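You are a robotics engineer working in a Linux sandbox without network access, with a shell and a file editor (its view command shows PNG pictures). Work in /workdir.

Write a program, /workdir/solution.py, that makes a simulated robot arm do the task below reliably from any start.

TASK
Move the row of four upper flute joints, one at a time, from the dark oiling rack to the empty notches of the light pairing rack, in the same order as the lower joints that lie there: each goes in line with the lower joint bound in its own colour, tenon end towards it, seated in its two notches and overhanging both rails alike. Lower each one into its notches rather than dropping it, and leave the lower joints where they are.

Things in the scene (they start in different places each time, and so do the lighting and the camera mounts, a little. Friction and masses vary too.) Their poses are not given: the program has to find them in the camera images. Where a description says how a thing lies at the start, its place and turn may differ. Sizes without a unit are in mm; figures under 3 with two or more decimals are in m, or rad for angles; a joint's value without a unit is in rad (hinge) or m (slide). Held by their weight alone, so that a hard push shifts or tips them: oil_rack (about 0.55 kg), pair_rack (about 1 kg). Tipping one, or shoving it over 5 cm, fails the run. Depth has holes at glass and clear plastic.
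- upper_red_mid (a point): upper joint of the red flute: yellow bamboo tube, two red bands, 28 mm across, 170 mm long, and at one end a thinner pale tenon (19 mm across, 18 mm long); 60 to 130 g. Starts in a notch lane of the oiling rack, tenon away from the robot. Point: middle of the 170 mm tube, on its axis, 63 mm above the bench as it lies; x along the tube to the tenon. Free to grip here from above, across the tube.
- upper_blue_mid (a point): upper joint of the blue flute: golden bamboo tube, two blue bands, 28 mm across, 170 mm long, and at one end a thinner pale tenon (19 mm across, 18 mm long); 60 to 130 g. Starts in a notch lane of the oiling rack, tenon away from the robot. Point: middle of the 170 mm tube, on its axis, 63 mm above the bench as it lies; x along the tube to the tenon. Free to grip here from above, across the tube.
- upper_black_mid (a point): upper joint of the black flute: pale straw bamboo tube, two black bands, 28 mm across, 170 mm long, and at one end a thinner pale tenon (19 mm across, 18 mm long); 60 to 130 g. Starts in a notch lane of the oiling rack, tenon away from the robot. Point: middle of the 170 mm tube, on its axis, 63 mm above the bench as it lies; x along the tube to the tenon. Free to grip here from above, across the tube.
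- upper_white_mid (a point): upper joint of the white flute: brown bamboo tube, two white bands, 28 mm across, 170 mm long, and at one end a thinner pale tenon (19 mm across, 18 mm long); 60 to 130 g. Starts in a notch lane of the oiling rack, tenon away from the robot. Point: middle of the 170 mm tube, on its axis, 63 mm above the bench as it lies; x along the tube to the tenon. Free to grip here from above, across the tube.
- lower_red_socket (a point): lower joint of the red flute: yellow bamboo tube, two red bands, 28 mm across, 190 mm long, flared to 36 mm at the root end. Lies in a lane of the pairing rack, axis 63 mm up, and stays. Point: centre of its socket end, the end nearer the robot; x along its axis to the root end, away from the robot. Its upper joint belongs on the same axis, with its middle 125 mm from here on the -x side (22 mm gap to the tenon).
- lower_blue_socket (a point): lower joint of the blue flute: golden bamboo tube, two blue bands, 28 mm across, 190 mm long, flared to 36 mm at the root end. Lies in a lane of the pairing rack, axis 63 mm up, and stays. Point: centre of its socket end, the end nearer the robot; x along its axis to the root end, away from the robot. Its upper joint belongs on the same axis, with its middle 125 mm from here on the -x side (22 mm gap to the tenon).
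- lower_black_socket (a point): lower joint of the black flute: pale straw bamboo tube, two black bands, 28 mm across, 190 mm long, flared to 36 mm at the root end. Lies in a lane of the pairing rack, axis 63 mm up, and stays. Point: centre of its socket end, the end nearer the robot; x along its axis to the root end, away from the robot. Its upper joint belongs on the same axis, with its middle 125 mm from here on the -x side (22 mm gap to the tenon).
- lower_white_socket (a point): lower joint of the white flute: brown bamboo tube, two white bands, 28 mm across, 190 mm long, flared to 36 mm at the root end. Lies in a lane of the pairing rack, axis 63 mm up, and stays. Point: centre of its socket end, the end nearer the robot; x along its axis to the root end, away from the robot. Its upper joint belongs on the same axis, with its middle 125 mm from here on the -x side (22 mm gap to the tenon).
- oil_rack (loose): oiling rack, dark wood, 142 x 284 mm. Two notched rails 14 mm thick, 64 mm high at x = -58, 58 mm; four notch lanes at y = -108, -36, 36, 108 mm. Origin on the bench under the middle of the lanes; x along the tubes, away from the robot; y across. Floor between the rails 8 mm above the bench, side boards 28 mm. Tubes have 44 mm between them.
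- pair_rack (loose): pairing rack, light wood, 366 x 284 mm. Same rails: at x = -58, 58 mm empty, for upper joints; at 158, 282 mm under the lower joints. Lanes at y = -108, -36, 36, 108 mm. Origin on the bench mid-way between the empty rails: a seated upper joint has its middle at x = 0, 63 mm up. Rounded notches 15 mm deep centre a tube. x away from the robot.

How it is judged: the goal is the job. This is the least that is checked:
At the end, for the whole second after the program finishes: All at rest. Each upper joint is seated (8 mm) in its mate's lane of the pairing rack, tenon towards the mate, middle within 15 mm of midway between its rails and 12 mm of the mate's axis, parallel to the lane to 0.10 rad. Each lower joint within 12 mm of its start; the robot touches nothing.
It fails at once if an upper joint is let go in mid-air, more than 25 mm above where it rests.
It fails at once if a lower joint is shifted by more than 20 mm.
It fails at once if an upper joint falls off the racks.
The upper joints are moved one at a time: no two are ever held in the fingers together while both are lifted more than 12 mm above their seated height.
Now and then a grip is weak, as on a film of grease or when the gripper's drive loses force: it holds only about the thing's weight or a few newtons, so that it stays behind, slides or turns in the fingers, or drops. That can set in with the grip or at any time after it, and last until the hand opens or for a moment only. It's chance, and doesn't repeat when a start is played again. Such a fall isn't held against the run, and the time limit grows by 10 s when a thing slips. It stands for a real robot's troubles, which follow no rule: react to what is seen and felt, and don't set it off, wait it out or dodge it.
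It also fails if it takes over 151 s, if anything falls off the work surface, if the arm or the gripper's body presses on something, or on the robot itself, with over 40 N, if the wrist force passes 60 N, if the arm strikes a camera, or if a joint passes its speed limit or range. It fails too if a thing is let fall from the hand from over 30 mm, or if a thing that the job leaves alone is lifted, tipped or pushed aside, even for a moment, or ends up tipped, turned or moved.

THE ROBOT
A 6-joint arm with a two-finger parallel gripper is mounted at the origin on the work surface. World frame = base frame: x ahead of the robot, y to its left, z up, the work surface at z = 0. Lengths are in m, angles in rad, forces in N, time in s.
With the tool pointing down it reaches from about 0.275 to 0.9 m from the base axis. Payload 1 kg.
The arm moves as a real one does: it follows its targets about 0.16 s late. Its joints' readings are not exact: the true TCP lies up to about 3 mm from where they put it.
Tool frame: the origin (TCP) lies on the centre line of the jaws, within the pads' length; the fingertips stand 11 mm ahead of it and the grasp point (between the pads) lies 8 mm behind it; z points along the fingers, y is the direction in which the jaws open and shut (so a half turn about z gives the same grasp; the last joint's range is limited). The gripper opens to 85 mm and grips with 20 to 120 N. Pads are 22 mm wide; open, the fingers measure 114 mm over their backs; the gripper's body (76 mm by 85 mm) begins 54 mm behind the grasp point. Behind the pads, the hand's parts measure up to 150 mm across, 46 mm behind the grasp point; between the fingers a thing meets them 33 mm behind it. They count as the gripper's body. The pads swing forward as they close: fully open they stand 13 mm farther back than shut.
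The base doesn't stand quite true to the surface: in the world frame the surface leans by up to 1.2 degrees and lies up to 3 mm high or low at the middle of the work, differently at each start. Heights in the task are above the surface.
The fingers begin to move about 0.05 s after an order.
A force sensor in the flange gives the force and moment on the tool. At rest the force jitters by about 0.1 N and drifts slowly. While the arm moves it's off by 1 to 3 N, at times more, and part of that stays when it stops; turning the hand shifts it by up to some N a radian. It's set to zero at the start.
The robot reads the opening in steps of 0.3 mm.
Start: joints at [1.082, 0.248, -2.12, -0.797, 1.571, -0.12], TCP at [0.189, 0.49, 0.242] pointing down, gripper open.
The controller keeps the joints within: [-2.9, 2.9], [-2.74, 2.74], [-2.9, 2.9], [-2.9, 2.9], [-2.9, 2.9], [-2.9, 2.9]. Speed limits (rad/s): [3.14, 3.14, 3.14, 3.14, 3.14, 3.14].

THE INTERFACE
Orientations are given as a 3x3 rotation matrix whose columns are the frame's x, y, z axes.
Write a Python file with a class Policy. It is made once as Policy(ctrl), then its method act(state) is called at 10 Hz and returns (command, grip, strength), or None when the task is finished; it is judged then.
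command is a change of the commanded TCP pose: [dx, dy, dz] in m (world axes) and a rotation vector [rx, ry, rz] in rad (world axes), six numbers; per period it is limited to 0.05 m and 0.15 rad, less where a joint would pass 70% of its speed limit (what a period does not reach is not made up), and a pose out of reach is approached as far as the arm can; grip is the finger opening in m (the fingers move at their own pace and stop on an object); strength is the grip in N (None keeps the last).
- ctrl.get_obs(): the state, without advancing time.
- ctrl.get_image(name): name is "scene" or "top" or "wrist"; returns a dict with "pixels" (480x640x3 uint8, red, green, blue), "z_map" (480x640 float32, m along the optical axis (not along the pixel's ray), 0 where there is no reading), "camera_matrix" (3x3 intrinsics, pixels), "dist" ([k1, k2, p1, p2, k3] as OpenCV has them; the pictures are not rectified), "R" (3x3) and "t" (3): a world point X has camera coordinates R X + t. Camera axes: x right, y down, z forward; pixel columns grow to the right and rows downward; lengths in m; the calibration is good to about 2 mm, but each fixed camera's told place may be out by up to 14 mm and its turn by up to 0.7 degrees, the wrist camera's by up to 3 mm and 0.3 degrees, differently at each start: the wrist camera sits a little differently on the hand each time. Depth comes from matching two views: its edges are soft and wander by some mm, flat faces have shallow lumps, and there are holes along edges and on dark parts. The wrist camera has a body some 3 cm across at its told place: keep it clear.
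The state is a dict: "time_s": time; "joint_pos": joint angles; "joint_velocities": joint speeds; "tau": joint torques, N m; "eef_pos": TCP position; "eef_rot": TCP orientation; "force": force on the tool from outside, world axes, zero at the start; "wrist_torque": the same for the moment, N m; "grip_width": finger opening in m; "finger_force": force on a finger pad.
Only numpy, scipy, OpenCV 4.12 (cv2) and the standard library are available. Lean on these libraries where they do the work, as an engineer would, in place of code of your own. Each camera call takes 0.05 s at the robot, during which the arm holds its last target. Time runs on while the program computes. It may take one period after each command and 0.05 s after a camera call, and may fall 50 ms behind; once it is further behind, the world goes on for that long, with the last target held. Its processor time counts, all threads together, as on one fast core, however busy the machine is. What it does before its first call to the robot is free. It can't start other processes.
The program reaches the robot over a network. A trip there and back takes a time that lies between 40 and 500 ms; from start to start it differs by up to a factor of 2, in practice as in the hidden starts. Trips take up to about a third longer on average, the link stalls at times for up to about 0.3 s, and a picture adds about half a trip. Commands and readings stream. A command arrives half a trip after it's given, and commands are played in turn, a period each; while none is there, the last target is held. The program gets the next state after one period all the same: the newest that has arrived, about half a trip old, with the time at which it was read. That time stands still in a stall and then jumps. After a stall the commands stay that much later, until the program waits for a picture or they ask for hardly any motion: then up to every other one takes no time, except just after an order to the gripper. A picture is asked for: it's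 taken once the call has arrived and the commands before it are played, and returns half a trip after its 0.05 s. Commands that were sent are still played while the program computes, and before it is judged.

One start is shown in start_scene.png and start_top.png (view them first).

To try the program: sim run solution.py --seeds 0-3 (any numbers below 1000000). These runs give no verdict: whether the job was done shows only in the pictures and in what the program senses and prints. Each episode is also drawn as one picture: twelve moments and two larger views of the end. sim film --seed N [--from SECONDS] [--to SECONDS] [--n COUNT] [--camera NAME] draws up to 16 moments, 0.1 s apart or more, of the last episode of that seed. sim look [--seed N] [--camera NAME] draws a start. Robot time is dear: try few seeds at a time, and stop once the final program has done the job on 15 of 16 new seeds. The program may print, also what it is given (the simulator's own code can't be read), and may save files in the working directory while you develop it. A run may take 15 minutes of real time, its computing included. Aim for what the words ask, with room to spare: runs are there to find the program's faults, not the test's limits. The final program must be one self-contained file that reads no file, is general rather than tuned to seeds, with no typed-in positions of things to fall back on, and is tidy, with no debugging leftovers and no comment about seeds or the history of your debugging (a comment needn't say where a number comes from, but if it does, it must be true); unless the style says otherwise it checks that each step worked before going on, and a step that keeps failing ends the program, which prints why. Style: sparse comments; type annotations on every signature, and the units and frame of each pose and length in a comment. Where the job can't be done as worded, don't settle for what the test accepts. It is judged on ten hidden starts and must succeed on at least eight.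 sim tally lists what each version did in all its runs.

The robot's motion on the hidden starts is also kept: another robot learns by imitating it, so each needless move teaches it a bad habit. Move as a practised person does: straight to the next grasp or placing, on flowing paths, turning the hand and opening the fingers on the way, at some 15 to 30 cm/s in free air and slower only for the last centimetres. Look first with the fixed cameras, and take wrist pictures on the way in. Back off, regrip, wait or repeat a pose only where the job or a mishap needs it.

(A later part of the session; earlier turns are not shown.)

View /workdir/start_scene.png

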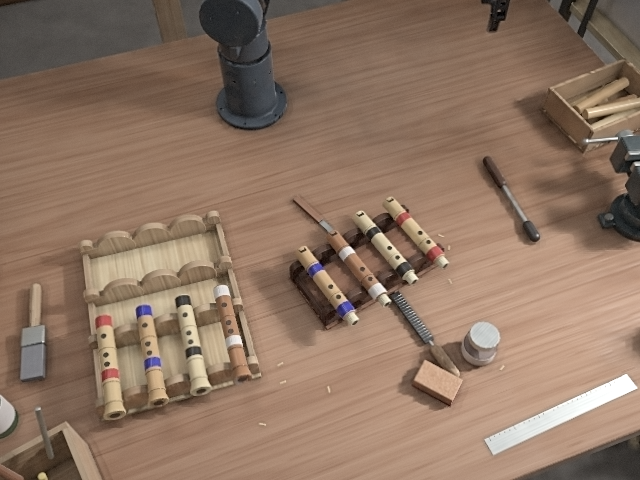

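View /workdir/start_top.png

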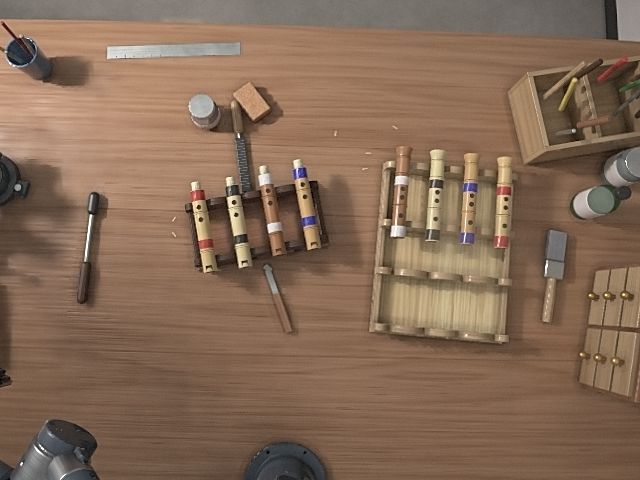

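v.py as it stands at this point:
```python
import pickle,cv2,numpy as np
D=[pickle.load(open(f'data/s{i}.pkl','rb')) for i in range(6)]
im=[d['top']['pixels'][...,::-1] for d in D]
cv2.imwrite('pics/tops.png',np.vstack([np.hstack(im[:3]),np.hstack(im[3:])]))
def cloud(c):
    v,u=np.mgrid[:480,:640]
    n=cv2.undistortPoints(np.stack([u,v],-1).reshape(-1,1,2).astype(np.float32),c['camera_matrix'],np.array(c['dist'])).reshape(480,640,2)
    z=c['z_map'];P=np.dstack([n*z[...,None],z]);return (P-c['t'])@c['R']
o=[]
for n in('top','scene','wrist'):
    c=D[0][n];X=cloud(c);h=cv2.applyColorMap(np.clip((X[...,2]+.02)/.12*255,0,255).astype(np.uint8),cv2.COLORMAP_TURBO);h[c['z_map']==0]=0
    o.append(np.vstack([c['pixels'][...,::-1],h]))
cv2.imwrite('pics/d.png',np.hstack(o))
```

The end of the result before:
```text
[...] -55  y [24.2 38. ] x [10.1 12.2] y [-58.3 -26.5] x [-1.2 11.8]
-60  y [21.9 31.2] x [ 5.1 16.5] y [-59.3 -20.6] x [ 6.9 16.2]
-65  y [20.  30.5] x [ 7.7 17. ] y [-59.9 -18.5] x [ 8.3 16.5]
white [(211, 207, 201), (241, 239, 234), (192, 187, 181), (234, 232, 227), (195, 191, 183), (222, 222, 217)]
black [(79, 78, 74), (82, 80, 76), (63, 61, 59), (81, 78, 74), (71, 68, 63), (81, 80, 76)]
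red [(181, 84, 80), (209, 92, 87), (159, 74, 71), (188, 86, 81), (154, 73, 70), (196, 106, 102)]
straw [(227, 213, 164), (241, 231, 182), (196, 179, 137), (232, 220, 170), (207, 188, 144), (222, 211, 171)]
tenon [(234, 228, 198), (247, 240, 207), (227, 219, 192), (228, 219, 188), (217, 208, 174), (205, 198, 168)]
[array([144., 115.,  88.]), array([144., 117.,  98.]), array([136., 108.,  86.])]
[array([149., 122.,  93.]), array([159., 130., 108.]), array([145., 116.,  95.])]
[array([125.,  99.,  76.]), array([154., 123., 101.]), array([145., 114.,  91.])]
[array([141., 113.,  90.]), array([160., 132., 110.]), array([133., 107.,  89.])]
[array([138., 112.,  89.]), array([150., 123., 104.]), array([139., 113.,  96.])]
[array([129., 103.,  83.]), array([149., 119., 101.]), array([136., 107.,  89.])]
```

```bash
cd /workdir; cat > solution.py <<'E'
"""Move four upper flute joints from the oiling rack into line with their lower joints.

Lengths are in m, angles in rad, forces in N, times in s. Points and directions are in the
world (base) frame unless a comment names another. A hand pose is [x, y, z, yaw, pitch, roll]:
the TCP in the world frame and its turn from pointing straight down with tool x along world x.
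"""
from dataclasses import dataclass
from functools import lru_cache
from itertools import combinations, product
from typing import Any, Callable, Generator, Optional

import cv2
import numpy as np
from scipy.optimize import least_squares, linear_sum_assignment
from scipy.spatial.transform import Rotation

Array = np.ndarray
Steps = Generator[Array, None, Any]  # yields one command per period
Leg = tuple[Array, float]  # hand pose to reach, top speed in m/s

COLOURS = ("red", "blue", "black", "white")
UP = np.array([0.0, 0.0, 1.0])

# Joints: m along the axis from the middle of the tube.
RADIUS = 0.014
TENON = 0.018
UPPER_HALF, UPPER_BANDS = 0.085, ((-0.036, -0.018), (0.063, 0.085))
LOWER_HALF, LOWER_BANDS = 0.095, ((-0.095, -0.073), (0.015, 0.033))
BALANCE_POINT = 0.003

# Racks: m in the rack's own frame.
LANES = (-0.108, -0.036, 0.036, 0.108)
AXIS_HEIGHT = 0.063
OIL_RAILS = (-0.058, 0.058)
PAIR_RAILS = (-0.058, 0.058, 0.158, 0.282)
LOWER_MIDDLE = 0.220
RAIL_HALF, RACK_HALF = 0.007, 0.142
RAIL_HUMPS = ((0.0, 0.0273, 0.0367), (0.072, 0.0273, 0.0367), (0.127, 0.044, 0.013))  # |y|, z, radius
RAIL_BASE, FLOOR, BOARD_TOP, BOARD_INSIDE = 0.040, 0.008, 0.028, 0.130

# Hand and motion.
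PERIOD = 0.1
START_TCP = np.array([0.189, 0.490, 0.242])  # m, world: the controller's first target
POINT_DOWN = np.diag([1.0, -1.0, -1.0])
FINGERTIP = 0.011  # m along tool z
GRIP_POINT = -0.010  # m along tool z: where a tube's axis is held
OPENING = 0.050  # m
HELD_WIDTH = (0.023, 0.033)  # m
STRENGTH = 30.0  # N
WRIST_RANGE = 2.8  # rad
HIGH_LOOK, CARRY, LOOK = 0.180, 0.138, 0.120  # m, TCP above the bench
FAST, DOWN, SLOW, CREEP = 0.28, 0.16, 0.025, 0.004  # m/s
ACCELERATION = 0.65  # m/s^2
TURN_ARM = 0.26  # m of travel that a turn of one radian counts as
TOUCH, BUMP = 2.5, 10.0  # N
TRIES = 5


class Failure(Exception):
    """A step that keeps failing."""


@dataclass
class Tube:
    mid: Array  # m, middle of the tube on its axis
    axis: Array  # unit vector towards the tenon (upper joint) or the root (lower joint)

    def split(self, points: Array) -> tuple[Array, Array]:
        """Distances of points along the axis and away from it, m."""
        along = (points - self.mid) @ self.axis
        return along, np.linalg.norm(points - self.mid - along[:, None] * self.axis, axis=1)


@dataclass
class Frame:
    origin: Array  # m, world
    rot: Array  # columns: the frame's axes in the world

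    def local(self, points: Array) -> Array:
        return (points - self.origin) @ self.rot

    def lane(self, index: int, x: float = 0.0) -> Tube:
        """A tube seated in a lane of this rack, its middle at x (m, rack frame)."""
        return Tube(self.origin + self.rot @ [x, LANES[index], AXIS_HEIGHT], self.rot[:, 0])


def unit(vector: Array) -> Array:
    return vector / np.linalg.norm(vector)


def heading(direction: Array) -> Array:
    """Yaw and pitch (rad) that turn world x onto a unit vector."""
    return np.array([np.arctan2(direction[1], direction[0]), -np.arcsin(direction[2])])


def hand_rotation(angles: Array) -> Array:
    return Rotation.from_euler("ZYX", angles).as_matrix() @ POINT_DOWN


def raised(pose: Array, height: float) -> Array:
    """The hand pose moved up by height (m, world z)."""
    return pose + [0, 0, height, 0, 0, 0]


def ramp(values: Array, zero: float, one: float) -> Array:
    return np.clip((values - zero) / (one - zero), 0, 1)


# ---------------------------------------------------------------- perception

@lru_cache(maxsize=None)
def pixel_rays(matrix: tuple, dist: tuple, shape: tuple) -> Array:
    """Each pixel's ray in the camera frame, scaled to unit depth."""
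    pixels = np.dstack(np.meshgrid(np.arange(shape[1]), np.arange(shape[0]))).astype(np.float32)
    xy = cv2.undistortPoints(pixels.reshape(-1, 1, 2), np.reshape(matrix, (3, 3)), np.array(dist))
    return np.dstack([xy.reshape(*shape, 2), np.ones(shape, np.float32)])


class View:
    """One colour and depth picture, with its points in the world frame (m)."""

    def __init__(self, image: dict) -> None:
        self.matrix, self.dist = np.asarray(image["camera_matrix"]), np.asarray(image["dist"], float)
        self.camera = Frame(-image["R"].T @ image["t"], image["R"].T)
        self.rgb, self.depth = image["pixels"].astype(np.float32), image["z_map"]
        rays = pixel_rays(tuple(self.matrix.flat), tuple(self.dist), self.depth.shape)
        self.points = cv2.transform(rays * self.depth[..., None], np.c_[self.camera.rot, self.camera.origin])
        step = cv2.morphologyEx(self.depth, cv2.MORPH_GRADIENT, np.ones((3, 3), np.uint8))
        self.solid = step < 0.016 * self.depth  # leaves out holes and the smear along edges
        stride = 1 if np.median(self.depth[::8, ::8]) > 0.6 else 3
        self.cloud = self.points[::stride, ::stride][self.solid[::stride, ::stride]].astype(float)
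        self.brightness = float(np.median(self.rgb[::8, ::8].sum(axis=2)))

    def sample(self, layer: Array, points: Array, outside: float = 0.0) -> Array:
        """A picture-sized layer, read where a 2-D grid of world points is seen."""
        local = self.camera.local(points)
        xy = local[..., :2] / local[..., 2:]
        r2 = (xy ** 2).sum(axis=-1, keepdims=True)
        k1, k2, p1, p2, k3 = self.dist
        bent = xy * (1 + r2 * (k1 + r2 * (k2 + r2 * k3)) + 2 * xy @ [[p2], [p1]]) + r2 * [p2, p1]
        pixels = (bent * self.matrix.diagonal()[:2] + self.matrix[:2, 2]).astype(np.float32)
        return cv2.remap(layer, pixels, None, cv2.INTER_NEAREST, borderValue=outside)

    def likeness(self, colour: str, rgb: Array) -> Array:
        """How much pixels of this picture look like a band of the colour, 0 to 1."""
        red, green, blue = np.moveaxis(rgb, -1, 0)
        total = red + green + blue + 1
        warmth, light = (red - blue) / total, total / self.brightness
        if colour == "red":
            return ramp((red - 2 * green + blue) / total, 0.09, 0.15) * (warmth > 0.05)
        if colour == "blue":
            return ramp(-warmth, 0.04, 0.12)
        if colour == "black":
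            return ramp(abs(warmth), 0.11, 0.06) * ramp(light, 1.15, 0.85)
        return ramp(abs(warmth), 0.07, 0.035) * ramp(light, 1.0, 1.3)


def thin(points: Array, count: int) -> Array:
    return points[:: max(1, len(points) // count)]


def fit_bench(view: View) -> Frame:
    """A frame in the bench's plane, with z along its normal."""
    points = thin(view.cloud, 8000)
    points = points[(np.hypot(points[:, 0], points[:, 1]) < 0.9) & (abs(points[:, 2]) < 0.06)]
    design = np.c_[points[:, :2], np.ones(len(points))]
    plane = np.array([0, 0, np.median(points[:, 2])])
    for band in (0.02, 0.01, 0.006, 0.004):
        near = abs(design @ plane - points[:, 2]) < band
        plane = np.linalg.lstsq(design[near], points[near, 2], rcond=None)[0]
    return Frame(plane[2] * UP, Rotation.from_rotvec([plane[1], -plane[0], 0]).as_matrix())


def find_racks(view: View, bench: Frame) -> tuple[Frame, Frame]:
    """The pairing and the oiling rack, by matching their plans to a map of what stands at rail height."""
    cell, reach = 0.004, 60  # m, cells
    x, y = np.meshgrid(np.arange(0.05, 1.05, cell), np.arange(-0.75, 0.75, cell), indexing="ij")
    grid = bench.origin + np.dstack([x, y, np.full_like(x, AXIS_HEIGHT)]) @ bench.rot.T
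    height = bench.local(view.sample(view.points, grid))[..., 2]
    tall = ((height > 0.04) & (height < 0.1)).astype(np.float32)
    u, v = np.mgrid[-reach:reach + 1, -reach:reach + 1] * cell
    racks = []
    for rails, middle, half in ((PAIR_RAILS, LOWER_MIDDLE, LOWER_HALF), (OIL_RAILS, 0.0, UPPER_HALF)):
        centre, half_length = (rails[0] + rails[-1]) / 2, (rails[-1] - rails[0]) / 2
        matches = []
        for yaw in np.arange(-0.9, 0.9, 0.025):
            a, b = u * np.cos(yaw) + v * np.sin(yaw) + centre, v * np.cos(yaw) - u * np.sin(yaw)
            on_rail = (abs(a[..., None] - rails) < RAIL_HALF).any(axis=2) & (abs(b) < RACK_HALF)
            on_tube = (abs(b[..., None] - LANES) < RADIUS).any(axis=2) & (abs(a - middle) < half)
            around = (abs(a - centre) < half_length + 0.055) & (abs(b) < RACK_HALF + 0.015)
            plan = np.where(on_rail | on_tube, 1.0, -0.6 * around).astype(np.float32)
            _, score, _, (j, i) = cv2.minMaxLoc(cv2.matchTemplate(tall, plan, cv2.TM_CCORR))
            matches.append((score / (plan > 0).sum(), yaw, i + reach, j + reach))
        score, yaw, i, j = max(matches)
        if score < 0.5:
            raise Failure("the top camera does not show both racks")
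        rot = bench.rot @ Rotation.from_euler("z", yaw).as_matrix()
        rack = Frame(grid[i, j] - rot @ [centre, 0, AXIS_HEIGHT], rot)
        local = rack.local(grid)
        tall[(abs(local[..., 0] - centre) < half_length + 0.035) & (abs(local[..., 1]) < RACK_HALF)] = 0
        racks.append(rack)
    return racks[0], racks[1]


def rack_distance(points: Array, filled: list[int]) -> Array:
    """Signed distance (m) from points in the pairing rack's frame to its near half and the tubes in it."""
    x, y, z = points.T
    side = abs(y)

    def solid(*faces: Array) -> Array:
        return np.linalg.norm(np.maximum(faces, 0), axis=0) + np.minimum(np.max(faces, axis=0), 0)

    humps = [np.hypot(side - hump_y, z - hump_z) - radius for hump_y, hump_z, radius in RAIL_HUMPS]
    outline = np.min(humps + [solid(z - RAIL_BASE, side - RACK_HALF)], axis=0)
    front = PAIR_RAILS[0] - RAIL_HALF - x
    parts = [z, solid(outline, abs(abs(x) - PAIR_RAILS[1]) - RAIL_HALF),
             solid(z - FLOOR, side - RACK_HALF, front),
             solid(z - BOARD_TOP, side - RACK_HALF, BOARD_INSIDE - side, front)]
    parts += [solid(np.hypot(y - LANES[lane], z - AXIS_HEIGHT) - RADIUS, abs(x) - UPPER_HALF) for lane in filled]
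    return np.min(parts, axis=0)


def fit_rack(view: View, guess: Frame, filled: list[int]) -> Optional[Frame]:
    """The pairing rack's frame from a wrist picture, or None if the model does not fit."""
    points = guess.local(view.cloud)
    points = points[(abs(points[:, 0]) < 0.1) & (abs(points[:, 1]) < 0.17) & (points[:, 2] < 0.085)]
    high = points[:, 2] > 0.022
    if high.sum() < 200:
        return None
    rails = thin(points[high], 900)
    points = np.vstack([rails, thin(points[~high], 400)])

    def misfit(motion: Array) -> Array:
        return rack_distance((points - motion[:3]) @ Rotation.from_rotvec(motion[3:]).as_matrix(), filled)

    motion = np.zeros(6)
    for scale in (0.005, 0.001):
        motion = least_squares(misfit, motion, loss="cauchy", f_scale=scale, x_scale=[1, 1, 1, 10, 10, 10],
                               ftol=1e-4, max_nfev=15).x
    if np.mean(abs(misfit(motion)[:len(rails)]) < 0.002) < 0.6 or np.linalg.norm(motion[:3]) > 0.03:
        return None
    return Frame(guess.origin + guess.rot @ motion[:3], guess.rot @ Rotation.from_rotvec(motion[3:]).as_matrix())


def fit_axis(view: View, guess: Tube) -> Tube:
    """The guess, moved sideways and turned to fit a cylinder to the points round it."""
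    tube = guess
    for margin, scale in ((0.012, 0.003), (0.004, 0.001)):
        along, away = tube.split(view.cloud)
        points = thin(view.cloud[(abs(along) < UPPER_HALF - 0.01) & (away < RADIUS + margin)], 600)
        if len(points) < 60:
            break
        side = unit(np.cross(tube.axis, view.camera.origin - tube.mid))
        across = np.array([side, np.cross(tube.axis, side)])

        def moved(change: Array, tube: Tube = tube, across: Array = across) -> Tube:
            return Tube(tube.mid + change[:2] @ across, unit(tube.axis + 20 * change[2:] @ across))

        def misfit(change: Array, points: Array = points) -> Array:
            return moved(change).split(points)[1] - RADIUS

        tube = moved(least_squares(misfit, np.zeros(4), loss="cauchy", f_scale=scale, ftol=1e-4, max_nfev=15).x)
    return tube


def match_bands(view: View, colour: str, tube: Tube, half: float = UPPER_HALF,
                bands: tuple = UPPER_BANDS) -> tuple[float, Tube]:
    """Slide a tube along its axis until its bands and ends match the picture: quality (up to 1) and tube."""
    step, slide = 0.001, 0.06  # m
    model = np.arange(-half - 0.02, half + TENON + 0.02, step)
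    shifts = np.arange(-slide, slide + step / 2, step)
    along = model[0] + shifts[0] + step * np.arange(len(model) + len(shifts) - 1)
    side = unit(np.cross(tube.axis, view.camera.origin - tube.mid))
    turn = np.linspace(-0.7, 0.7, 7)[:, None, None]
    skin = tube.mid + along[:, None] * tube.axis + RADIUS * (
        np.cos(turn) * np.cross(side, tube.axis) + np.sin(turn) * side)
    expected, seen = view.camera.local(skin)[..., 2], view.sample(view.depth, skin, outside=-1.0)
    slack = 0.004 + 0.008 * expected
    air = seen > expected + slack
    surface = (seen == 0) | (abs(seen - expected) <= slack)
    band = surface * view.likeness(colour, view.sample(view.rgb, skin))
    in_band = np.any([(model >= low) & (model < high) for low, high in bands], axis=0)
    in_body = (abs(model) < half) & ~in_band
    in_air = (model < -half - 0.003) | (model > half + TENON + 0.003)
    agree, visible = np.array([[np.correlate(layer.mean(axis=0), part.astype(float)) for layer in (found, air | surface)]
                               for found, part in ((band, in_band), (surface - band, in_body), (air, in_air))]
                              ).swapaxes(0, 1)
    best = np.argmax([2, 1, 1] @ (2 * agree - visible))
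    quality = (agree[:2, best] / np.maximum(visible[:2, best], [12, 40])).sum() - 1
    return quality, Tube(tube.mid + shifts[best] * tube.axis, tube.axis)


def band_pairs(view: View, colour: str, bench: Frame) -> list[Tube]:
    """Guesses at an upper joint from pairs of band-sized patches of its colour, both ways round."""
    mask = (view.likeness(colour, view.rgb) > 0.5) & view.solid
    mask = cv2.morphologyEx(mask.astype(np.uint8), cv2.MORPH_CLOSE, np.ones((3, 3), np.uint8))
    count, labels, stats, _ = cv2.connectedComponentsWithStats(mask)
    spots = []
    for label in range(1, count):
        left, top, width, height, area = stats[label]
        if area < 12:
            continue
        box = np.s_[top:top + height, left:left + width]
        spot = np.median(view.points[box][(labels[box] == label) & view.solid[box]], axis=0)
        ray = spot - view.camera.origin
        spot = spot + 0.85 * RADIUS * unit(ray)
        if 60e-6 < area * (ray @ ray) / view.matrix[0, 0] ** 2 < 1200e-6 and 0 < bench.local(spot)[2] < 0.13:
            spots.append(spot)
    near, far = np.mean(UPPER_BANDS, axis=1)
    return [Tube(a - near * unit(b - a), unit(b - a)) for pair in combinations(spots, 2)
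            for a, b in (pair, pair[::-1]) if abs(np.linalg.norm(b - a) - (far - near)) < 0.016]


def best_match(view: View, colour: str, guesses: list[Tube]) -> tuple[float, Optional[Tube]]:
    matches = [match_bands(view, colour, fit_axis(view, guess)) for guess in guesses]
    return max((match for match in matches if match[0] > 0.45), key=lambda match: match[0], default=(0.0, None))


def lane_colours(view: View, rack: Frame, middle: float, half: float, bands: tuple) -> dict[str, tuple[int, Tube]]:
    """For each colour, the lane of a full rack that holds it and the tube there."""
    axes = [fit_axis(view, rack.lane(lane, middle)) for lane in range(len(LANES))]
    matches = [[match_bands(view, colour, axis, half, bands) for axis in axes] for colour in COLOURS]
    quality = np.array([[match[0] for match in row] for row in matches])
    rows, lanes = linear_sum_assignment(quality, maximize=True)
    if np.sort(quality[rows, lanes])[1] < 0.3:
        raise Failure("the colours of the bands cannot be told apart")
    return {COLOURS[row]: (int(lane), matches[row][lane][1]) for row, lane in zip(rows, lanes)}


def plan_grasp(view: View, hand: Frame, tube: Tube, yaw: float) -> tuple[Array, float]:
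    """The hand pose and opening (m) nearest to a plain grasp from above that leave the hand room."""
    along, away = tube.split(view.cloud)
    own = (away < RADIUS + 0.003) & (abs(along) < UPPER_HALF + TENON + 0.005)
    others = view.cloud[~own & (away < 0.1) & (abs(along) < 0.1) & (hand.local(view.cloud)[:, 2] > FINGERTIP + 0.008)]
    others = thin(others, 3000)
    pitch = np.clip(heading(tube.axis)[1], -0.6, 0.6)
    options = product((0.0, -0.015, 0.015, -0.03, 0.03, -0.045, 0.045), (0.0, -0.25, 0.25, -0.5, 0.5),
                      (0.0, 0.006, 0.012), (OPENING, 0.038))
    fewest = (np.inf, np.zeros(6), OPENING)
    for offset, roll, shallow, opening in sorted(
            options, key=lambda o: abs(o[0]) + 0.06 * abs(o[1]) + 1.5 * o[2] + OPENING - o[3]):
        rot = hand_rotation(np.array([yaw, pitch, roll]))
        tcp = tube.mid + (BALANCE_POINT + offset) * tube.axis - (GRIP_POINT + shallow) * rot[:, 2]
        x, y, z = ((others - tcp) @ rot).T
        # Pads, links, knuckles and body: half width, half span and front, m in the tool frame.
        boxes = ((0.014, opening / 2 + 0.010, FINGERTIP + 0.003), (0.014, opening / 2 + 0.017, 0.002),
                 (0.022, opening / 2 + 0.036, -0.034), (0.042, 0.047, -0.055))
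        hits = sum(np.count_nonzero((abs(x) < a) & (abs(y) < b) & (z < c)) for a, b, c in boxes)
        if hits < fewest[0]:
            fewest = (hits, np.r_[tcp, yaw, pitch, roll], opening)
        if hits == 0:
            break
    return fewest[1], fewest[2]


# ---------------------------------------------------------------- the job

class Policy:
    def __init__(self, ctrl: Any) -> None:
        self.ctrl = ctrl
        self.state: dict = {}
        self.target = np.zeros(6)  # the commanded hand pose
        self.opening = OPENING  # m
        self.jaw_offset = 0.0  # m along tool y: where the wrist camera sees the jaws' centre
        self.top_error: Optional[Array] = None  # m, world: wrist camera's places less the top camera's
        self.uppers: dict[str, Tube] = {}
        self.lanes: dict[str, int] = {}
        self.placed: list[str] = []
        self.mishap = False
        self.steps = self.job()

    def act(self, state: dict) -> Optional[tuple[Array, float, float]]:
        self.state = state
        try:
            command = next(self.steps, None)
        except Failure as failure:
            print(f"stopped: {failure}")
            return None
        return None if command is None else (command, self.opening, STRENGTH)

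    def job(self) -> Steps:
        order = self.survey()
        for _ in range(3):
            for colour in order:
                if colour not in self.placed:
                    yield from self.move_joint(colour)
            yield from self.withdraw()
            if len(self.placed) == len(order):
                print("done: all four upper joints were seen seated")
                return
        raise Failure("the placed joints do not stay seated")

    def survey(self) -> list[str]:
        """Find racks and joints; the order of work starts on the side nearest the pairing rack."""
        top = View(self.ctrl.get_image("top"))
        camera = View(self.ctrl.get_image("wrist")).camera
        state = self.ctrl.get_obs()
        hand = Frame(state["eef_pos"], state["eef_rot"])
        self.mount = Frame(hand.local(camera.origin), hand.rot.T @ camera.rot)  # wrist camera, tool frame
        self.target = np.r_[START_TCP, heading(hand.rot[:, 0])[0], 0, 0]
        self.home = self.target.copy()
        self.bench = fit_bench(top)
        self.rack, oil_rack = find_racks(top, self.bench)
        lowers = lane_colours(top, self.rack, LOWER_MIDDLE, LOWER_HALF, LOWER_BANDS)
        uppers = lane_colours(top, oil_rack, 0.0, UPPER_HALF, UPPER_BANDS)
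        self.lanes = {colour: lane for colour, (lane, _) in lowers.items()}
        self.uppers = {colour: tube for colour, (_, tube) in uppers.items()}
        side = np.sign(oil_rack.local(self.rack.origin)[1])
        return sorted(COLOURS, key=lambda colour: -side * uppers[colour][0])

    def move_joint(self, colour: str) -> Steps:
        trouble = ""
        for _ in range(TRIES):
            view = yield from self.approach(colour)
            if view is None:
                trouble = "it is not where it was last seen"
            elif self.is_seated(colour):
                trouble = ""
            else:
                trouble = (yield from self.pick(colour, view)) or (yield from self.place(colour))
            if not trouble:
                self.placed.append(colour)
                return
            print(f"{colour} joint: {trouble}")
            self.mishap = True
            yield from self.search(colour)
        raise Failure(f"the {colour} joint was tried {TRIES} times; the last time {trouble}")

    def approach(self, colour: str) -> Steps:
        """Go over a joint and measure it; returns the wrist picture, or None if it is not there."""
        first = self.top_error is None
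        for _ in range(4):
            guess = self.uppers[colour]
            self.opening = OPENING
            yield from self.travel(self.above(guess, HIGH_LOOK if first else LOOK))
            view = self.look("wrist")
            tube = self.locate(view, colour, guess)
            if tube is None:
                return None
            self.uppers[colour] = tube
            if first:
                self.correct_survey(colour, tube.mid - guess.mid)
            if first or np.linalg.norm(tube.mid - guess.mid) < (0.004 if self.is_loose(tube) else 0.02):
                break
        return view

    def correct_survey(self, colour: str, error: Array) -> None:
        """Shift what the top camera found by its error (m, world) on one joint."""
        self.top_error = error
        self.bench.origin = self.bench.origin + error
        self.rack.origin = self.rack.origin + error
        for other in self.uppers.keys() - {colour}:
            self.uppers[other].mid = self.uppers[other].mid + error

    def pick(self, colour: str, view: View) -> Steps:
        """Take hold of a joint; returns what went wrong, if anything."""
        tube = self.uppers[colour]
        pose, self.opening = plan_grasp(view, self.hand_in(view), tube, self.yaw_for(tube))
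        rot = hand_rotation(pose[3:])
        pose[:3] -= self.jaw_offset * rot[:, 1]
        entry = pose - np.r_[0.06 * rot[:, 2], 0, 0, 0]
        free = self.state["force"].copy()

        def bumped() -> bool:
            return np.linalg.norm(self.state["force"] - free) > BUMP

        if (yield from self.glide([(entry, DOWN), (pose, DOWN / 2 if self.is_loose(tube) else DOWN)], bumped)):
            yield from self.glide([(entry, DOWN)])
            return "the hand met something on the way down"
        yield from self.wait(PERIOD)
        opening, self.opening = self.opening, 0.0
        yield from self.wait(2.0, lambda: self.is_gripping() or self.is_empty())
        if not self.is_gripping():
            self.opening = opening
            yield from self.wait(2.0, lambda: self.state["grip_width"] > opening - 0.003)
            return "the fingers got no firm hold"
        return ""

    def place(self, colour: str) -> Steps:
        """Carry the held joint to its lane and seat it; returns what went wrong, if anything."""
        lane = self.lanes[colour]
        for height in (LOOK, LOOK + 0.025, HIGH_LOOK):
            hover = self.above(self.rack.lane(lane), height)
            if (yield from self.travel(hover, self.is_empty)):
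                return self.lost(colour)
            view = self.look("wrist")
            held = self.find_held(view, colour)
            if self.is_empty() or (held is None and not self.is_gripping()):
                return self.lost(colour)
            rack = fit_rack(view, self.rack, [self.lanes[other] for other in self.placed])
            if rack is None or held is None:
                continue
            self.rack, self.jaw_offset = rack, float(np.clip(held.mid[1], -0.005, 0.005))
            rested = yield from self.lower(held, rack.lane(lane))
            if self.is_empty():
                return self.lost(colour)
            if rested:
                return (yield from self.release(colour))
        raise Failure(f"the {colour} joint cannot be brought down into its lane; it is still held")

    def lower(self, held: Tube, seat: Tube) -> Steps:
        """Lower the held tube (tool frame) onto its seat; returns whether it may be let go."""
        yaw, pitch = heading(seat.axis) - heading(POINT_DOWN @ held.axis)
        angles = np.array([yaw, np.clip(pitch, -0.6, 0.6), 0.0])
        pose = np.r_[seat.mid - hand_rotation(angles) @ held.mid, angles]
        free = self.state["force"][2]

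        def gap() -> float:
            return self.state["eef_pos"][2] - pose[2]

        def stop() -> bool:
            return self.is_empty() or self.state["force"][2] - free > (TOUCH if gap() < 0.006 else BUMP / 2)

        entry = np.r_[pose[:2], min(self.target[2], pose[2] + 0.055), angles]
        legs = [(entry, DOWN), (raised(pose, 0.006), DOWN), (pose, SLOW), (raised(pose, -0.005), CREEP)]
        yield from self.glide(legs, stop)
        if gap() > 0.003 and not self.is_empty():
            touched = np.r_[self.state["eef_pos"], self.target[3:]]
            yield from self.glide([(touched, DOWN)])
        return gap() < 0.015

    def release(self, colour: str) -> Steps:
        self.opening = OPENING
        yield from self.wait(2 * PERIOD)
        view = self.look("wrist")
        self.uppers[colour] = seat = self.rack.lane(self.lanes[colour])
        tube = self.locate(view, colour, seat)
        if not (yield from self.wait(2.0, lambda: self.state["grip_width"] > OPENING - 0.008)):
            raise Failure("the fingers do not open")
        if tube is None:
            return "it was not seen in its lane after letting go"
        self.uppers[colour] = tube
        return "" if self.is_seated(colour) else "it did not settle evenly in its notches"

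    def lost(self, colour: str) -> str:
        """Note that the joint is now somewhere under where the hand was when its loss was felt."""
        self.uppers[colour] = Tube(self.state["eef_pos"].copy(), self.state["eef_rot"][:, 0].copy())
        return "it slipped from the fingers"

    def search(self, colour: str) -> Steps:
        """Look for a joint from over its last place, then with the hand out of the fixed cameras' way."""
        guess = self.uppers[colour]
        self.opening = OPENING
        for lookout, cameras in ((self.above(guess, HIGH_LOOK), ("wrist", "top", "scene")),
                                 (self.home, ("top", "scene", "top", "scene"))):
            yield from self.travel(lookout)
            for camera in cameras:
                tube = self.locate(self.look(camera), colour)
                if tube is not None:
                    self.uppers[colour] = tube
                    return
        raise Failure(f"no camera shows the {colour} joint")

    def withdraw(self) -> Steps:
        """Lift clear; after a mishap, look again at all the placed joints."""
        if not self.mishap:
            yield from self.glide([(raised(self.target, 0.08), FAST)])
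            return
        self.mishap = False
        yield from self.travel(self.above(Tube(self.rack.origin, self.rack.rot[:, 0]), HIGH_LOOK + 0.03))
        view = self.look("wrist")
        self.rack = fit_rack(view, self.rack, list(self.lanes.values())) or self.rack
        for colour in list(self.placed):
            tube = self.locate(view, colour, self.rack.lane(self.lanes[colour]))
            self.uppers[colour] = tube or self.uppers[colour]
            if tube is None or not self.is_seated(colour):
                self.placed.remove(colour)

    # ------------------------------------------------------------ sensing

    def look(self, camera: str) -> View:
        view = View(self.ctrl.get_image(camera))
        self.state = self.ctrl.get_obs()
        return view

    def hand_in(self, view: View) -> Frame:
        """The tool frame at the moment of a wrist picture."""
        rot = view.camera.rot @ self.mount.rot.T
        return Frame(view.camera.origin - rot @ self.mount.origin, rot)

    def locate(self, view: View, colour: str, guess: Optional[Tube] = None) -> Optional[Tube]:
        """An upper joint in a picture: at the guess if it matches well there, else anywhere."""
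        guesses = [guess] if guess else []
        quality, tube = best_match(view, colour, guesses)
        if quality > 0.8:
            return tube
        mate = self.rack.lane(self.lanes[colour], LOWER_MIDDLE).mid
        guesses += [pair for pair in band_pairs(view, colour, self.bench) if np.linalg.norm(pair.mid - mate) > 0.07]
        return best_match(view, colour, guesses)[1]

    def find_held(self, view: View, colour: str) -> Optional[Tube]:
        """The joint between the fingers, in the tool frame."""
        hand = self.hand_in(view)
        x, y, z = hand.local(view.cloud).T
        crest = (x > 0.022) & (x < 0.075) & (abs(y - self.jaw_offset) < 0.007) & (z > -0.075) & (z < 0.035)
        if crest.sum() < 60:
            return None
        slope, depth = np.polyfit(x[crest], z[crest], 1)
        mid = np.array([-BALANCE_POINT, self.jaw_offset, depth + RADIUS * np.hypot(1, slope)])
        guess = Tube(hand.origin + hand.rot @ mid, hand.rot @ unit(np.array([1, 0, slope])))
        tube = best_match(view, colour, [guess])[1]
        return tube and Tube(hand.local(tube.mid), tube.axis @ hand.rot)

    def is_gripping(self) -> bool:
        return HELD_WIDTH[0] < self.state["grip_width"] < HELD_WIDTH[1] and self.state["finger_force"] > STRENGTH / 3

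    def is_empty(self) -> bool:
        return self.state["grip_width"] < 0.015

    def is_loose(self, tube: Tube) -> bool:
        """Whether a tube lies at another height than in a pair of notches, and so may roll."""
        return abs(self.bench.local(tube.mid)[2] - AXIS_HEIGHT) > 0.009

    def is_seated(self, colour: str) -> bool:
        tube, seat = self.uppers[colour], self.rack.lane(self.lanes[colour])
        error = abs((tube.mid - seat.mid) @ self.rack.rot)  # m, rack frame
        return bool((error < [0.006, 0.005, 0.005]).all() and tube.axis @ seat.axis > np.cos(0.05))

    # ------------------------------------------------------------ motion

    def level(self, point: Array, height: float) -> float:
        """World z (m) at a height above the bench, over a point."""
        return point[2] - self.bench.local(point[:3])[2] + height

    def yaw_for(self, tube: Tube) -> float:
        """Hand yaw with tool x towards the tenon, as near as the last joint allows."""
        bearing = np.arctan2(tube.mid[1], tube.mid[0])
        turn = (heading(tube.axis)[0] - bearing + np.pi) % (2 * np.pi) - np.pi
        return bearing + np.clip(turn, -WRIST_RANGE, WRIST_RANGE)

    def above(self, tube: Tube, height: float) -> Array:
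        """Hand pose pointing down over a tube, the TCP at a height (m) above the bench."""
        point = tube.mid + BALANCE_POINT * tube.axis
        return np.array([point[0], point[1], self.level(point, height), self.yaw_for(tube), 0, 0])

    def travel(self, goal: Array, stop: Optional[Callable[[], bool]] = None) -> Steps:
        """Arc up, over and down to a pose; returns whether stop ended the move."""
        legs = [(goal, FAST)]
        if np.linalg.norm((goal - self.target)[:2]) > 0.01 or abs(goal[3] - self.target[3]) > 0.1:
            rise = self.level(self.target, CARRY) - self.target[2]
            fall = self.level(goal, CARRY) - goal[2]
            if rise > 0.025:
                legs = [(raised(self.target, rise), FAST), (raised(goal, max(fall, 0)), FAST), (goal, DOWN)]
        return (yield from self.glide(legs, stop))

    def glide(self, legs: list[Leg], stop: Optional[Callable[[], bool]] = None) -> Steps:
        """Run through poses, each leg starting as the last slows down; returns whether stop ended the move."""
        start = previous = self.target
        timed, end, last_ramp = [], 0.0, 0.0
        for pose, speed in legs:
            change, previous = pose - previous, pose
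            length = max(np.linalg.norm(change[:3]), TURN_ARM * np.linalg.norm(change[3:]), 1e-6)
            speed = min(speed, np.sqrt(length * ACCELERATION))
            ramp_time, cruise = speed / ACCELERATION, length / speed
            begin = end - min(last_ramp, cruise + ramp_time)
            timed.append((change, begin, ramp_time, cruise))
            end, last_ramp = begin + cruise + ramp_time, ramp_time
        for time in PERIOD * np.arange(1, np.ceil(end / PERIOD) + 1):
            if stop and stop():
                return True
            yield self.command(start + sum(change * progress(time - begin, ramp_time, cruise)
                                           for change, begin, ramp_time, cruise in timed))
        return False

    def command(self, pose: Array) -> Array:
        turn = Rotation.from_matrix(hand_rotation(pose[3:]) @ hand_rotation(self.target[3:]).T)
        change, self.target = np.r_[pose[:3] - self.target[:3], turn.as_rotvec()], pose
        return change

    def wait(self, seconds: float, until: Optional[Callable[[], bool]] = None) -> Steps:
        """Hold still; returns whether until came true in time."""
        for _ in range(round(seconds / PERIOD)):
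            if until and until():
                return True
            yield np.zeros(6)
        return bool(until and until())


def progress(time: float, ramp_time: float, cruise: float) -> float:
    """Share of a leg done at a time, its speed rising and falling along half cosines."""
    def covered(elapsed: float) -> float:
        phase = np.clip(elapsed / ramp_time, 0, 1)
        return ramp_time * (phase - np.sin(np.pi * phase) / np.pi) / 2 + max(elapsed - ramp_time, 0)

    return (covered(time) - covered(time - cruise)) / cruise
E
cat > t1.py <<'E'
from solution import *
import pickle,time
np.set_printoptions(precision=2,suppress=True,linewidth=200)
for i in range(6):
    d=pickle.load(open(f'data/s{i}.pkl','rb'));t=time.time();v=View(d['top']);b=fit_bench(v);p,o=find_racks(v,b)
    L=lane_colours(v,p,LOWER_MIDDLE,LOWER_HALF,LOWER_BANDS);U=lane_colours(v,o,0,UPPER_HALF,UPPER_BANDS);print(i,time.time()-t)
    sv=View(d['scene'])
    for c in COLOURS:
        r=[]
        for vv in(v,sv):
            t=time.time();g=[x for x in band_pairs(vv,c,b) if np.linalg.norm(x.mid-L[c][1].mid)>.07];ms=[match_bands(vv,c,fit_axis(vv,x)) for x in g]
            q,tb=best_match(vv,c,g);r.append((np.array([m[0] for m in ms]),tb and (tb.mid-U[c][1].mid)*1e3))
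        print(' ',c,L[c][0],p.local(L[c][1].mid)*1e3,round(match_bands(v,c,L[c][1],LOWER_HALF,LOWER_BANDS)[0],2),U[c][0],o.local(U[c][1].mid)*1e3,np.array([match_bands(v,cc,U[c][1])[0] for cc in COLOURS]),*r[0],*r[1])
for f in('m87201','m10194'):
    log,pics=pickle.load(open(f'data/{f}.pkl','rb'));v=View(pics[0][1]);b=fit_bench(v);p,o=find_racks(v,b);U=lane_colours(v,o,0,UPPER_HALF,UPPER_BANDS)
    for k in(1,2,3,4):
        w=View(pics[k][1])
        for c in COLOURS:
            t=time.time();q,tb=best_match(w,c,[U[c][1]]);t=time.time()-t;q2,t2=best_match(w,c,band_pairs(w,c,b));print(k,c,round(t,3),round(q,2),tb and ((tb.mid-U[c][1].mid)*1e3,heading(tb.axis)*57.3),round(q2,2))
    for k in(7,8,9,10):
        w=View(pics[k][1]);t=time.time();r=fit_rack(w,p,[]);print(k,time.time()-t,r and (p.local(r.origin)*1e3,Rotation.from_matrix(r.rot).as_euler('ZYX')*57.3,np.percentile(abs(rack_distance(r.local(w.cloud),[])),[50,70,80])*1e3))
E
python3 t1.py
```

```text
0 0.5592813491821289
  red 2 [224.    35.19  61.88] 0.86 0 [   9.99 -106.45   62.45] [ 0.7  -0.04 -0.04 -0.04] [0.38 0.7 ] [ 0.32  0.2  -0.08] [0.22 0.77 0.45] [-14.5    0.62  14.31]
  blue 0 [ 224.   -111.96   61.1 ] 0.79 2 [ 5.   35.53 61.5 ] [-0.04  0.75 -0.03  0.08] [0.36 0.77] [0.17 0.05 0.04] [0.27 0.73 0.51] [-14.94   2.36  15.25]
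  black 1 [222.   -37.13  61.24] 0.5 1 [ -5.   -37.74  61.56] [-0.02 -0.02  0.42  0.08] [0.12 0.42] None [ 0.13  0.6   0.31  0.02 -0.02] [-17.45   3.83  16.02]
  white 3 [225.01 106.37  61.74] 0.83 3 [ -2.   107.58  62.27] [-0.01 -0.01 -0.01  0.91] [-0.07 -0.49  0.51  0.91] [ 0.01 -0.   -0.  ] [ 0.35  0.8   0.5   0.07  0.   -0.48  0.03 -0.5  -0.1 ] [-14.75  -0.75  14.5 ]
1 0.44071221351623535
  red 3 [225.   109.39  62.12] 0.8 3 [ -9.   108.6   61.73] [ 0.83 -0.02 -0.02 -0.02] [0.52 0.82] [ 0.38 -0.4   0.1 ] [0.75 0.56] [ 16.11 -15.09  -0.8 ]
  blue 2 [224.    38.01  61.8 ] 0.82 0 [  -4.   -105.21   62.24] [-0.03  0.8  -0.01  0.09] [0.48 0.8 ] [ 0.15  0.02 -0.09] [0.79 0.59] [ 15.9  -18.68  -0.16]
  black 0 [ 221.   -106.9    61.21] 0.38 1 [ -6.   -35.76  61.86] [-0.05 -0.05  0.48  0.02] [0.15 0.48] [-0.56  0.21  0.04] [-0.64 -0.36  0.42  0.34 -0.7  -0.58 -0.15 -0.19] None
  white 1 [223.   -35.63  61.31] 0.89 2 [-2.   36.85 61.85] [-0.02 -0.02 -0.02  0.87] [0.48 0.87] [-0.71  0.14  0.02] [ 0.83  0.53  0.17 -0.06  0.15 -0.07 -0.55 -0.12 -0.44 -0.26] [ 14.78 -18.32  -1.96]
2 0.44208216667175293
  red 0 [ 227.   -107.22   61.22] 0.83 1 [ -0.   -35.12  62.9 ] [ 0.77 -0.03 -0.03  0.01] [0.51 0.78] [0.05 0.02 0.03] [-0.58 -0.24  0.65  0.58  0.43] [-14.5   14.56 -13.54]
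  blue 2 [225.    36.72  60.89] 0.8 0 [  -2.   -105.35   62.15] [-0.04  0.75  0.    0.08] [0.38 0.73] [0.12 0.06 0.03] [0.29 0.79 0.57] [-12.6   11.91 -12.93]
  black 1 [224.   -36.95  61.54] 0.37 2 [-2.   37.06 61.13] [-0.04 -0.04  0.33  0.13] [-0.15  0.34] None [ 0.44  0.27 -0.15] None
  white 3 [222.99 108.28  61.48] 0.85 3 [ -5.   107.46  61.82] [-0.06 -0.06 -0.06  0.76] [ 0.27  0.75 -0.1   0.07] [-0.15 -0.01  0.08] [ 0.81  0.53  0.3   0.14 -0.06] [-15.77  12.44 -11.8 ]
3 0.4544806480407715
  red 0 [ 225.99 -108.75   61.53] 0.82 0 [  -6.   -106.63   61.39] [ 0.82 -0.02 -0.02 -0.02] [0.5  0.83] [-0.5  -0.05  0.1 ] [0.82 0.55] [ -2.2    5.58 -22.16]
  blue 2 [223.    35.49  61.21] 0.71 2 [ 6.   35.17 62.24] [-0.01  0.78  0.02  0.11] [0.45 0.79] [-0.71 -0.24  0.01] [0.68 0.47] [ -4.06   8.09 -23.66]
  black 3 [220.   108.13  62.45] 0.41 3 [ 10.99 106.43  62.64] [-0.05 -0.05  0.45  0.  ] [0.19 0.44] None [0.51 0.14] [ -1.94   8.82 -23.61]
  white 1 [224.   -34.77  60.79] 0.84 1 [  3.99 -36.9   61.7 ] [-0.03 -0.03 -0.03  0.75] [0.31 0.74] [0.46 0.06 0.12] [0.76 0.43] [ -2.88   7.09 -22.1 ]
4 0.5305964946746826
  red 2 [223.99  38.78  61.76] 0.77 2 [-3.   36.25 62.38] [ 0.85 -0.02 -0.02 -0.02] [0.5  0.84] [ 0.45 -0.04  0.03] [0.22 0.84 0.59] [-2.42 -3.14 15.33]
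  blue 3 [221.99 108.02  61.55] 0.76 1 [  4.   -38.    61.58] [-0.12  0.67 -0.03  0.03] [0.39 0.67] [ 0.2  -0.03  0.01] [0.23 0.75 0.49] [-0.15 -0.79 18.45]
  black 0 [ 225.   -107.71   61.33] 0.46 3 [ -3.   107.6   61.14] [-0.02 -0.02  0.5   0.  ] [0.23 0.5 ] [ 0.9  -0.14  0.  ] [ 0.2   0.05  0.24  0.03  0.4   0.2   0.   -0.1   0.01  0.04] None
  white 1 [224.   -34.09  61.81] 0.75 0 [   2.   -105.04   62.59] [0.   0.   0.   0.84] [-0.15 -0.45  0.51  0.84] [-0.3   0.1   0.03] [0.86 0.53] [ 2.29 -6.07 19.07]
5 0.5057592391967773
  red 3 [225.   106.62  61.7 ] 0.83 0 [   9.   -107.07   61.65] [ 0.86 -0.02 -0.02 -0.02] [0.49 0.85] [-0.26 -0.29  0.05] [-0.14 -0.5   0.8   0.47 -0.02  0.18 -0.05 -0.2  -0.06 -0.22] [-2.16 -8.29  5.65]
  blue 2 [224.    36.65  61.55] 0.73 1 [ 12.   -37.37  61.73] [-0.05  0.74  0.01  0.03] [0.37 0.74] [-0.21  0.01  0.06] [0.74 0.36] [-4.7  -5.15  5.78]
  black 0 [ 220.99 -108.68   61.88] 0.49 2 [ 1.   36.18 62.15] [-0.02 -0.02  0.54  0.01] [ 0.29  0.54 -0.04  0.2 ] [-0.05 -0.11 -0.  ] [ 0.2  -0.02 -0.4  -0.41  0.5   0.24  0.49 -0.5  -0.55  0.02] [-6.93 -6.91  3.07]
  white 1 [223.   -34.46  61.24] 0.78 3 [ -3.   109.35  61.91] [-0.02 -0.02 -0.02  0.85] [-0.04 -0.16  0.5   0.85] [ 0.03 -0.02  0.01] [ 0.6   0.18 -0.5  -0.3  -0.48 -0.35] [-5.82 -8.77  2.3 ]
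1 red 0.008 0.95 (array([-9.28, -3.75, -2.3 ]), array([25.38,  0.18])) 0.95
1 blue 0.008 0.93 (array([-11.05,  -2.36,  -0.75]), array([24.86, -0.29])) 0.94
1 black 0.008 0.74 (array([-13.6 ,  -1.64,  -1.32]), array([24.71, -0.46])) 0.73
1 white 0.007 0.99 (array([-11.91,  -2.92,  -1.21]), array([25.29, -0.18])) 0.98
2 red 0.007 0.95 (array([-9.34, -3.62, -2.51]), array([25.33,  0.18])) 0.95
2 blue 0.007 0.94 (array([-11.05,  -2.36,  -0.75]), array([24.9 , -0.22])) 0.94
2 black 0.008 0.76 (array([-12.68,  -1.25,  -1.12]), array([24.98, -0.28])) 0.75
2 white 0.007 0.99 (array([-11.85,  -3.05,  -1.21]), array([25.2 , -0.15])) 0.97
3 red 0.002 0.0 None 0.0
3 blue 0.008 0.95 (array([-10.91,  -2.65,  -0.6 ]), array([25.11, -0.17])) 0.96
3 black 0.008 0.69 (array([-12.54,  -1.55,  -1.29]), array([24.77, -0.6 ])) 0.0
3 white 0.01 0.99 (array([-11.76,  -3.23,  -1.15]), array([25.15, -0.15])) 0.98
4 red 0.002 0.0 None 0.0
4 blue 0.008 0.95 (array([-10.83,  -2.83,  -0.56]), array([25.06, -0.12])) 0.97
4 black 0.008 0.69 (array([-13.4 ,  -2.07,  -1.16]), array([24.99, -0.54])) 0.0
4 white 0.008 0.98 (array([-11.74,  -3.27,  -1.18]), array([25.06, -0.19])) 0.97
7 0.01988077163696289 (array([-12.31,  -5.48,  -3.17]), array([3.11, 0.14, 0.83]), array([0.53, 0.81, 1.03]))
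8 0.01925349235534668 (array([-12.24,  -5.5 ,  -3.18]), array([3.09, 0.12, 0.81]), array([0.51, 0.81, 1.02]))
9 0.02285456657409668 (array([-12.48,  -5.71,  -3.02]), array([3.09, 0.14, 0.8 ]), array([0.46, 0.72, 0.9 ]))
10 0.019999980926513672 (array([-12.4 ,  -5.79,  -2.98]), array([3.06, 0.13, 0.78]), array([0.45, 0.7 , 0.88]))
1 red 0.012 0.95 (array([  7.86, -16.67,   5.24]), array([-11.71,   1.07])) 0.95
1 blue 0.014 0.0 None 0.0
1 black 0.011 0.73 (array([  5.1 , -15.51,   6.46]), array([-11.88,   1.18])) 0.72
1 white 0.01 0.97 (array([  6.21, -16.61,   5.75]), array([-11.45,   1.09])) 0.98
2 red 0.011 0.95 (array([  6.89, -16.41,   5.26]), array([-11.65,   1.11])) 0.95
2 blue 0.01 0.0 None 0.0
2 black 0.011 0.75 (array([  5.06, -15.62,   6.41]), array([-11.83,   1.27])) 0.74
2 white 0.009 0.96 (array([  6.2 , -16.64,   5.73]), array([-11.48,   1.12])) 0.96
3 red 0.01 0.95 (array([  7.75, -16.44,   5.3 ]), array([-11.94,   1.15])) 0.95
3 blue 0.007 0.0 None 0.0
3 black 0.009 0.8 (array([  5.08, -15.71,   6.55]), array([-11.52,   1.19])) 0.8
3 white 0.01 0.96 (array([  6.22, -16.51,   5.73]), array([-11.63,   1.1 ])) 0.95
4 red 0.01 0.94 (array([  7.69, -16.43,   5.21]), array([-11.87,   0.99])) 0.98
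4 blue 0.002 0.0 None 0.0
4 black 0.01 0.82 (array([  5.09, -15.64,   6.55]), array([-11.67,   1.23])) 0.81
4 white 0.009 0.94 (array([  6.2 , -16.61,   5.75]), array([-11.47,   1.13])) 0.97
7 0.01920628547668457 (array([  8.22, -14.92,   1.84]), array([2.02, 1.11, 0.03]), array([0.54, 0.84, 1.06]))
8 0.01484537124633789 (array([  8.2 , -15.01,   1.88]), array([2.1 , 1.17, 0.  ]), array([0.52, 0.82, 1.04]))
9 0.018105745315551758 (array([  8.05, -15.01,   2.  ]), array([ 2.11,  1.15, -0.01]), array([0.47, 0.73, 0.92]))
10 0.015208721160888672 (array([  8.11, -14.97,   2.07]), array([ 2.06,  1.17, -0.  ]), array([0.47, 0.72, 0.9 ]))
```

```bash
cd /workdir; cat > t2.py <<'E'
from solution import *
import pickle
np.set_printoptions(precision=2,suppress=True,linewidth=200)
def st(v,t,name):
    side=unit(np.cross(t.axis,v.camera.origin-t.mid));turn=np.linspace(-.7,.7,7)[:,None,None]
    o=name
    for lo,hi in((.067,.081),(-.032,-.022),(-.012,.01)):
        al=np.arange(lo,hi,.001);sk=t.mid+al[:,None]*t.axis+RADIUS*(np.cos(turn)*np.cross(side,t.axis)+np.sin(turn)*side)
        c=v.sample(v.rgb,sk).reshape(-1,3);T=c.sum(1)+1
        o+=f' | w{np.percentile((c[:,0]-c[:,2])/T,[10,50,90])} l{np.percentile(T/v.brightness,[10,50,90])} h{np.mean(v.sample(v.depth,sk)==0):.1f}'
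    print(o)
for col in('black','white'):
  for i in range(6):
    d=pickle.load(open(f'data/s{i}.pkl','rb'));v=View(d['top']);b=fit_bench(v);p,o=find_racks(v,b)
    U=lane_colours(v,o,0,UPPER_HALF,UPPER_BANDS);st(v,U[col][1],col+' top')
  for f in('m87201','m10194'):
    log,pics=pickle.load(open(f'data/{f}.pkl','rb'));v=View(pics[0][1]);b=fit_bench(v);p,o=find_racks(v,b);U=lane_colours(v,o,0,UPPER_HALF,UPPER_BANDS)
    w=View(pics[2][1]);st(w,best_match(w,col,[U[col][1]])[1],col+' wri')
E
python3 t2.py
```

```text
black top | w[0.02 0.03 0.1 ] l[0.47 0.71 1.63] h0.0 | w[0.02 0.06 0.21] l[0.39 0.63 1.05] h0.0 | w[0.06 0.08 0.12] l[1.64 1.87 2.02] h0.0
black top | w[0.02 0.04 0.11] l[0.32 0.54 0.75] h0.0 | w[0.03 0.06 0.15] l[0.32 0.51 0.67] h0.0 | w[0.09 0.1  0.11] l[1.42 1.75 1.8 ] h0.0
black top | w[0.02 0.04 0.11] l[0.43 0.65 1.7 ] h0.0 | w[0.02 0.05 0.16] l[0.4  0.68 1.38] h0.0 | w[0.09 0.1  0.13] l[1.57 1.96 2.17] h0.0
black top | w[0.02 0.03 0.08] l[0.44 0.59 1.09] h0.0 | w[0.03 0.06 0.12] l[0.41 0.6  0.92] h0.0 | w[0.1  0.11 0.13] l[1.37 1.64 1.73] h0.0
black top | w[0.02 0.04 0.09] l[0.43 0.65 0.93] h0.0 | w[0.03 0.05 0.14] l[0.4  0.64 0.9 ] h0.0 | w[0.1  0.11 0.13] l[1.39 1.7  1.82] h0.0
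black top | w[0.01 0.03 0.1 ] l[0.34 0.6  0.87] h0.0 | w[0.02 0.05 0.15] l[0.29 0.58 0.72] h0.0 | w[0.1  0.11 0.13] l[1.19 1.73 1.91] h0.0
black wri | w[0.01 0.01 0.02] l[0.6 0.8 1.1] h0.0 | w[0.01 0.01 0.03] l[0.57 0.7  0.86] h0.0 | w[0.06 0.07 0.09] l[1.82 1.95 2.  ] h0.0
black wri | w[0.04 0.05 0.06] l[0.67 0.75 0.85] h0.0 | w[0.03 0.06 0.08] l[0.63 0.75 0.96] h0.0 | w[0.06 0.07 0.09] l[1.76 1.85 1.91] h0.0
white top | w[0.   0.01 0.01] l[1.95 2.09 2.14] h0.0 | w[0.01 0.01 0.03] l[1.84 2.07 2.11] h0.0 | w[0.15 0.2  0.25] l[0.97 1.29 1.64] h0.0
white top | w[0.01 0.01 0.02] l[1.82 1.98 2.  ] h0.0 | w[0.01 0.02 0.03] l[1.66 1.94 1.99] h0.0 | w[0.21 0.22 0.23] l[0.92 1.19 1.27] h0.0
white top | w[0.01 0.02 0.03] l[1.81 2.13 2.28] h0.0 | w[0.02 0.02 0.04] l[1.69 2.1  2.23] h0.0 | w[0.15 0.21 0.25] l[0.94 1.23 1.64] h0.0
white top | w[0.01 0.02 0.02] l[1.75 1.97 2.04] h0.0 | w[0.01 0.02 0.04] l[1.62 1.88 2.05] h0.0 | w[0.18 0.2  0.25] l[0.88 1.15 1.33] h0.0
white top | w[0.01 0.02 0.02] l[1.74 1.93 2.05] h0.0 | w[0.01 0.02 0.03] l[1.78 1.95 2.04] h0.0 | w[0.15 0.2  0.22] l[0.99 1.17 1.47] h0.0
white top | w[0.01 0.01 0.02] l[1.59 2.11 2.2 ] h0.0 | w[0.01 0.01 0.03] l[1.5  2.02 2.15] h0.0 | w[0.19 0.2  0.24] l[0.82 1.19 1.29] h0.0
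white wri | w[0.   0.01 0.02] l[1.53 1.92 2.07] h0.0 | w[0.   0.   0.02] l[1.72 2.02 2.13] h0.0 | w[0.16 0.19 0.21] l[0.99 1.33 1.43] h0.0
white wri | w[0.   0.   0.01] l[1.85 2.02 2.04] h0.0 | w[0.   0.   0.01] l[1.84 2.03 2.03] h0.0 | w[0.17 0.19 0.21] l[1.07 1.31 1.4 ] h0.0
```

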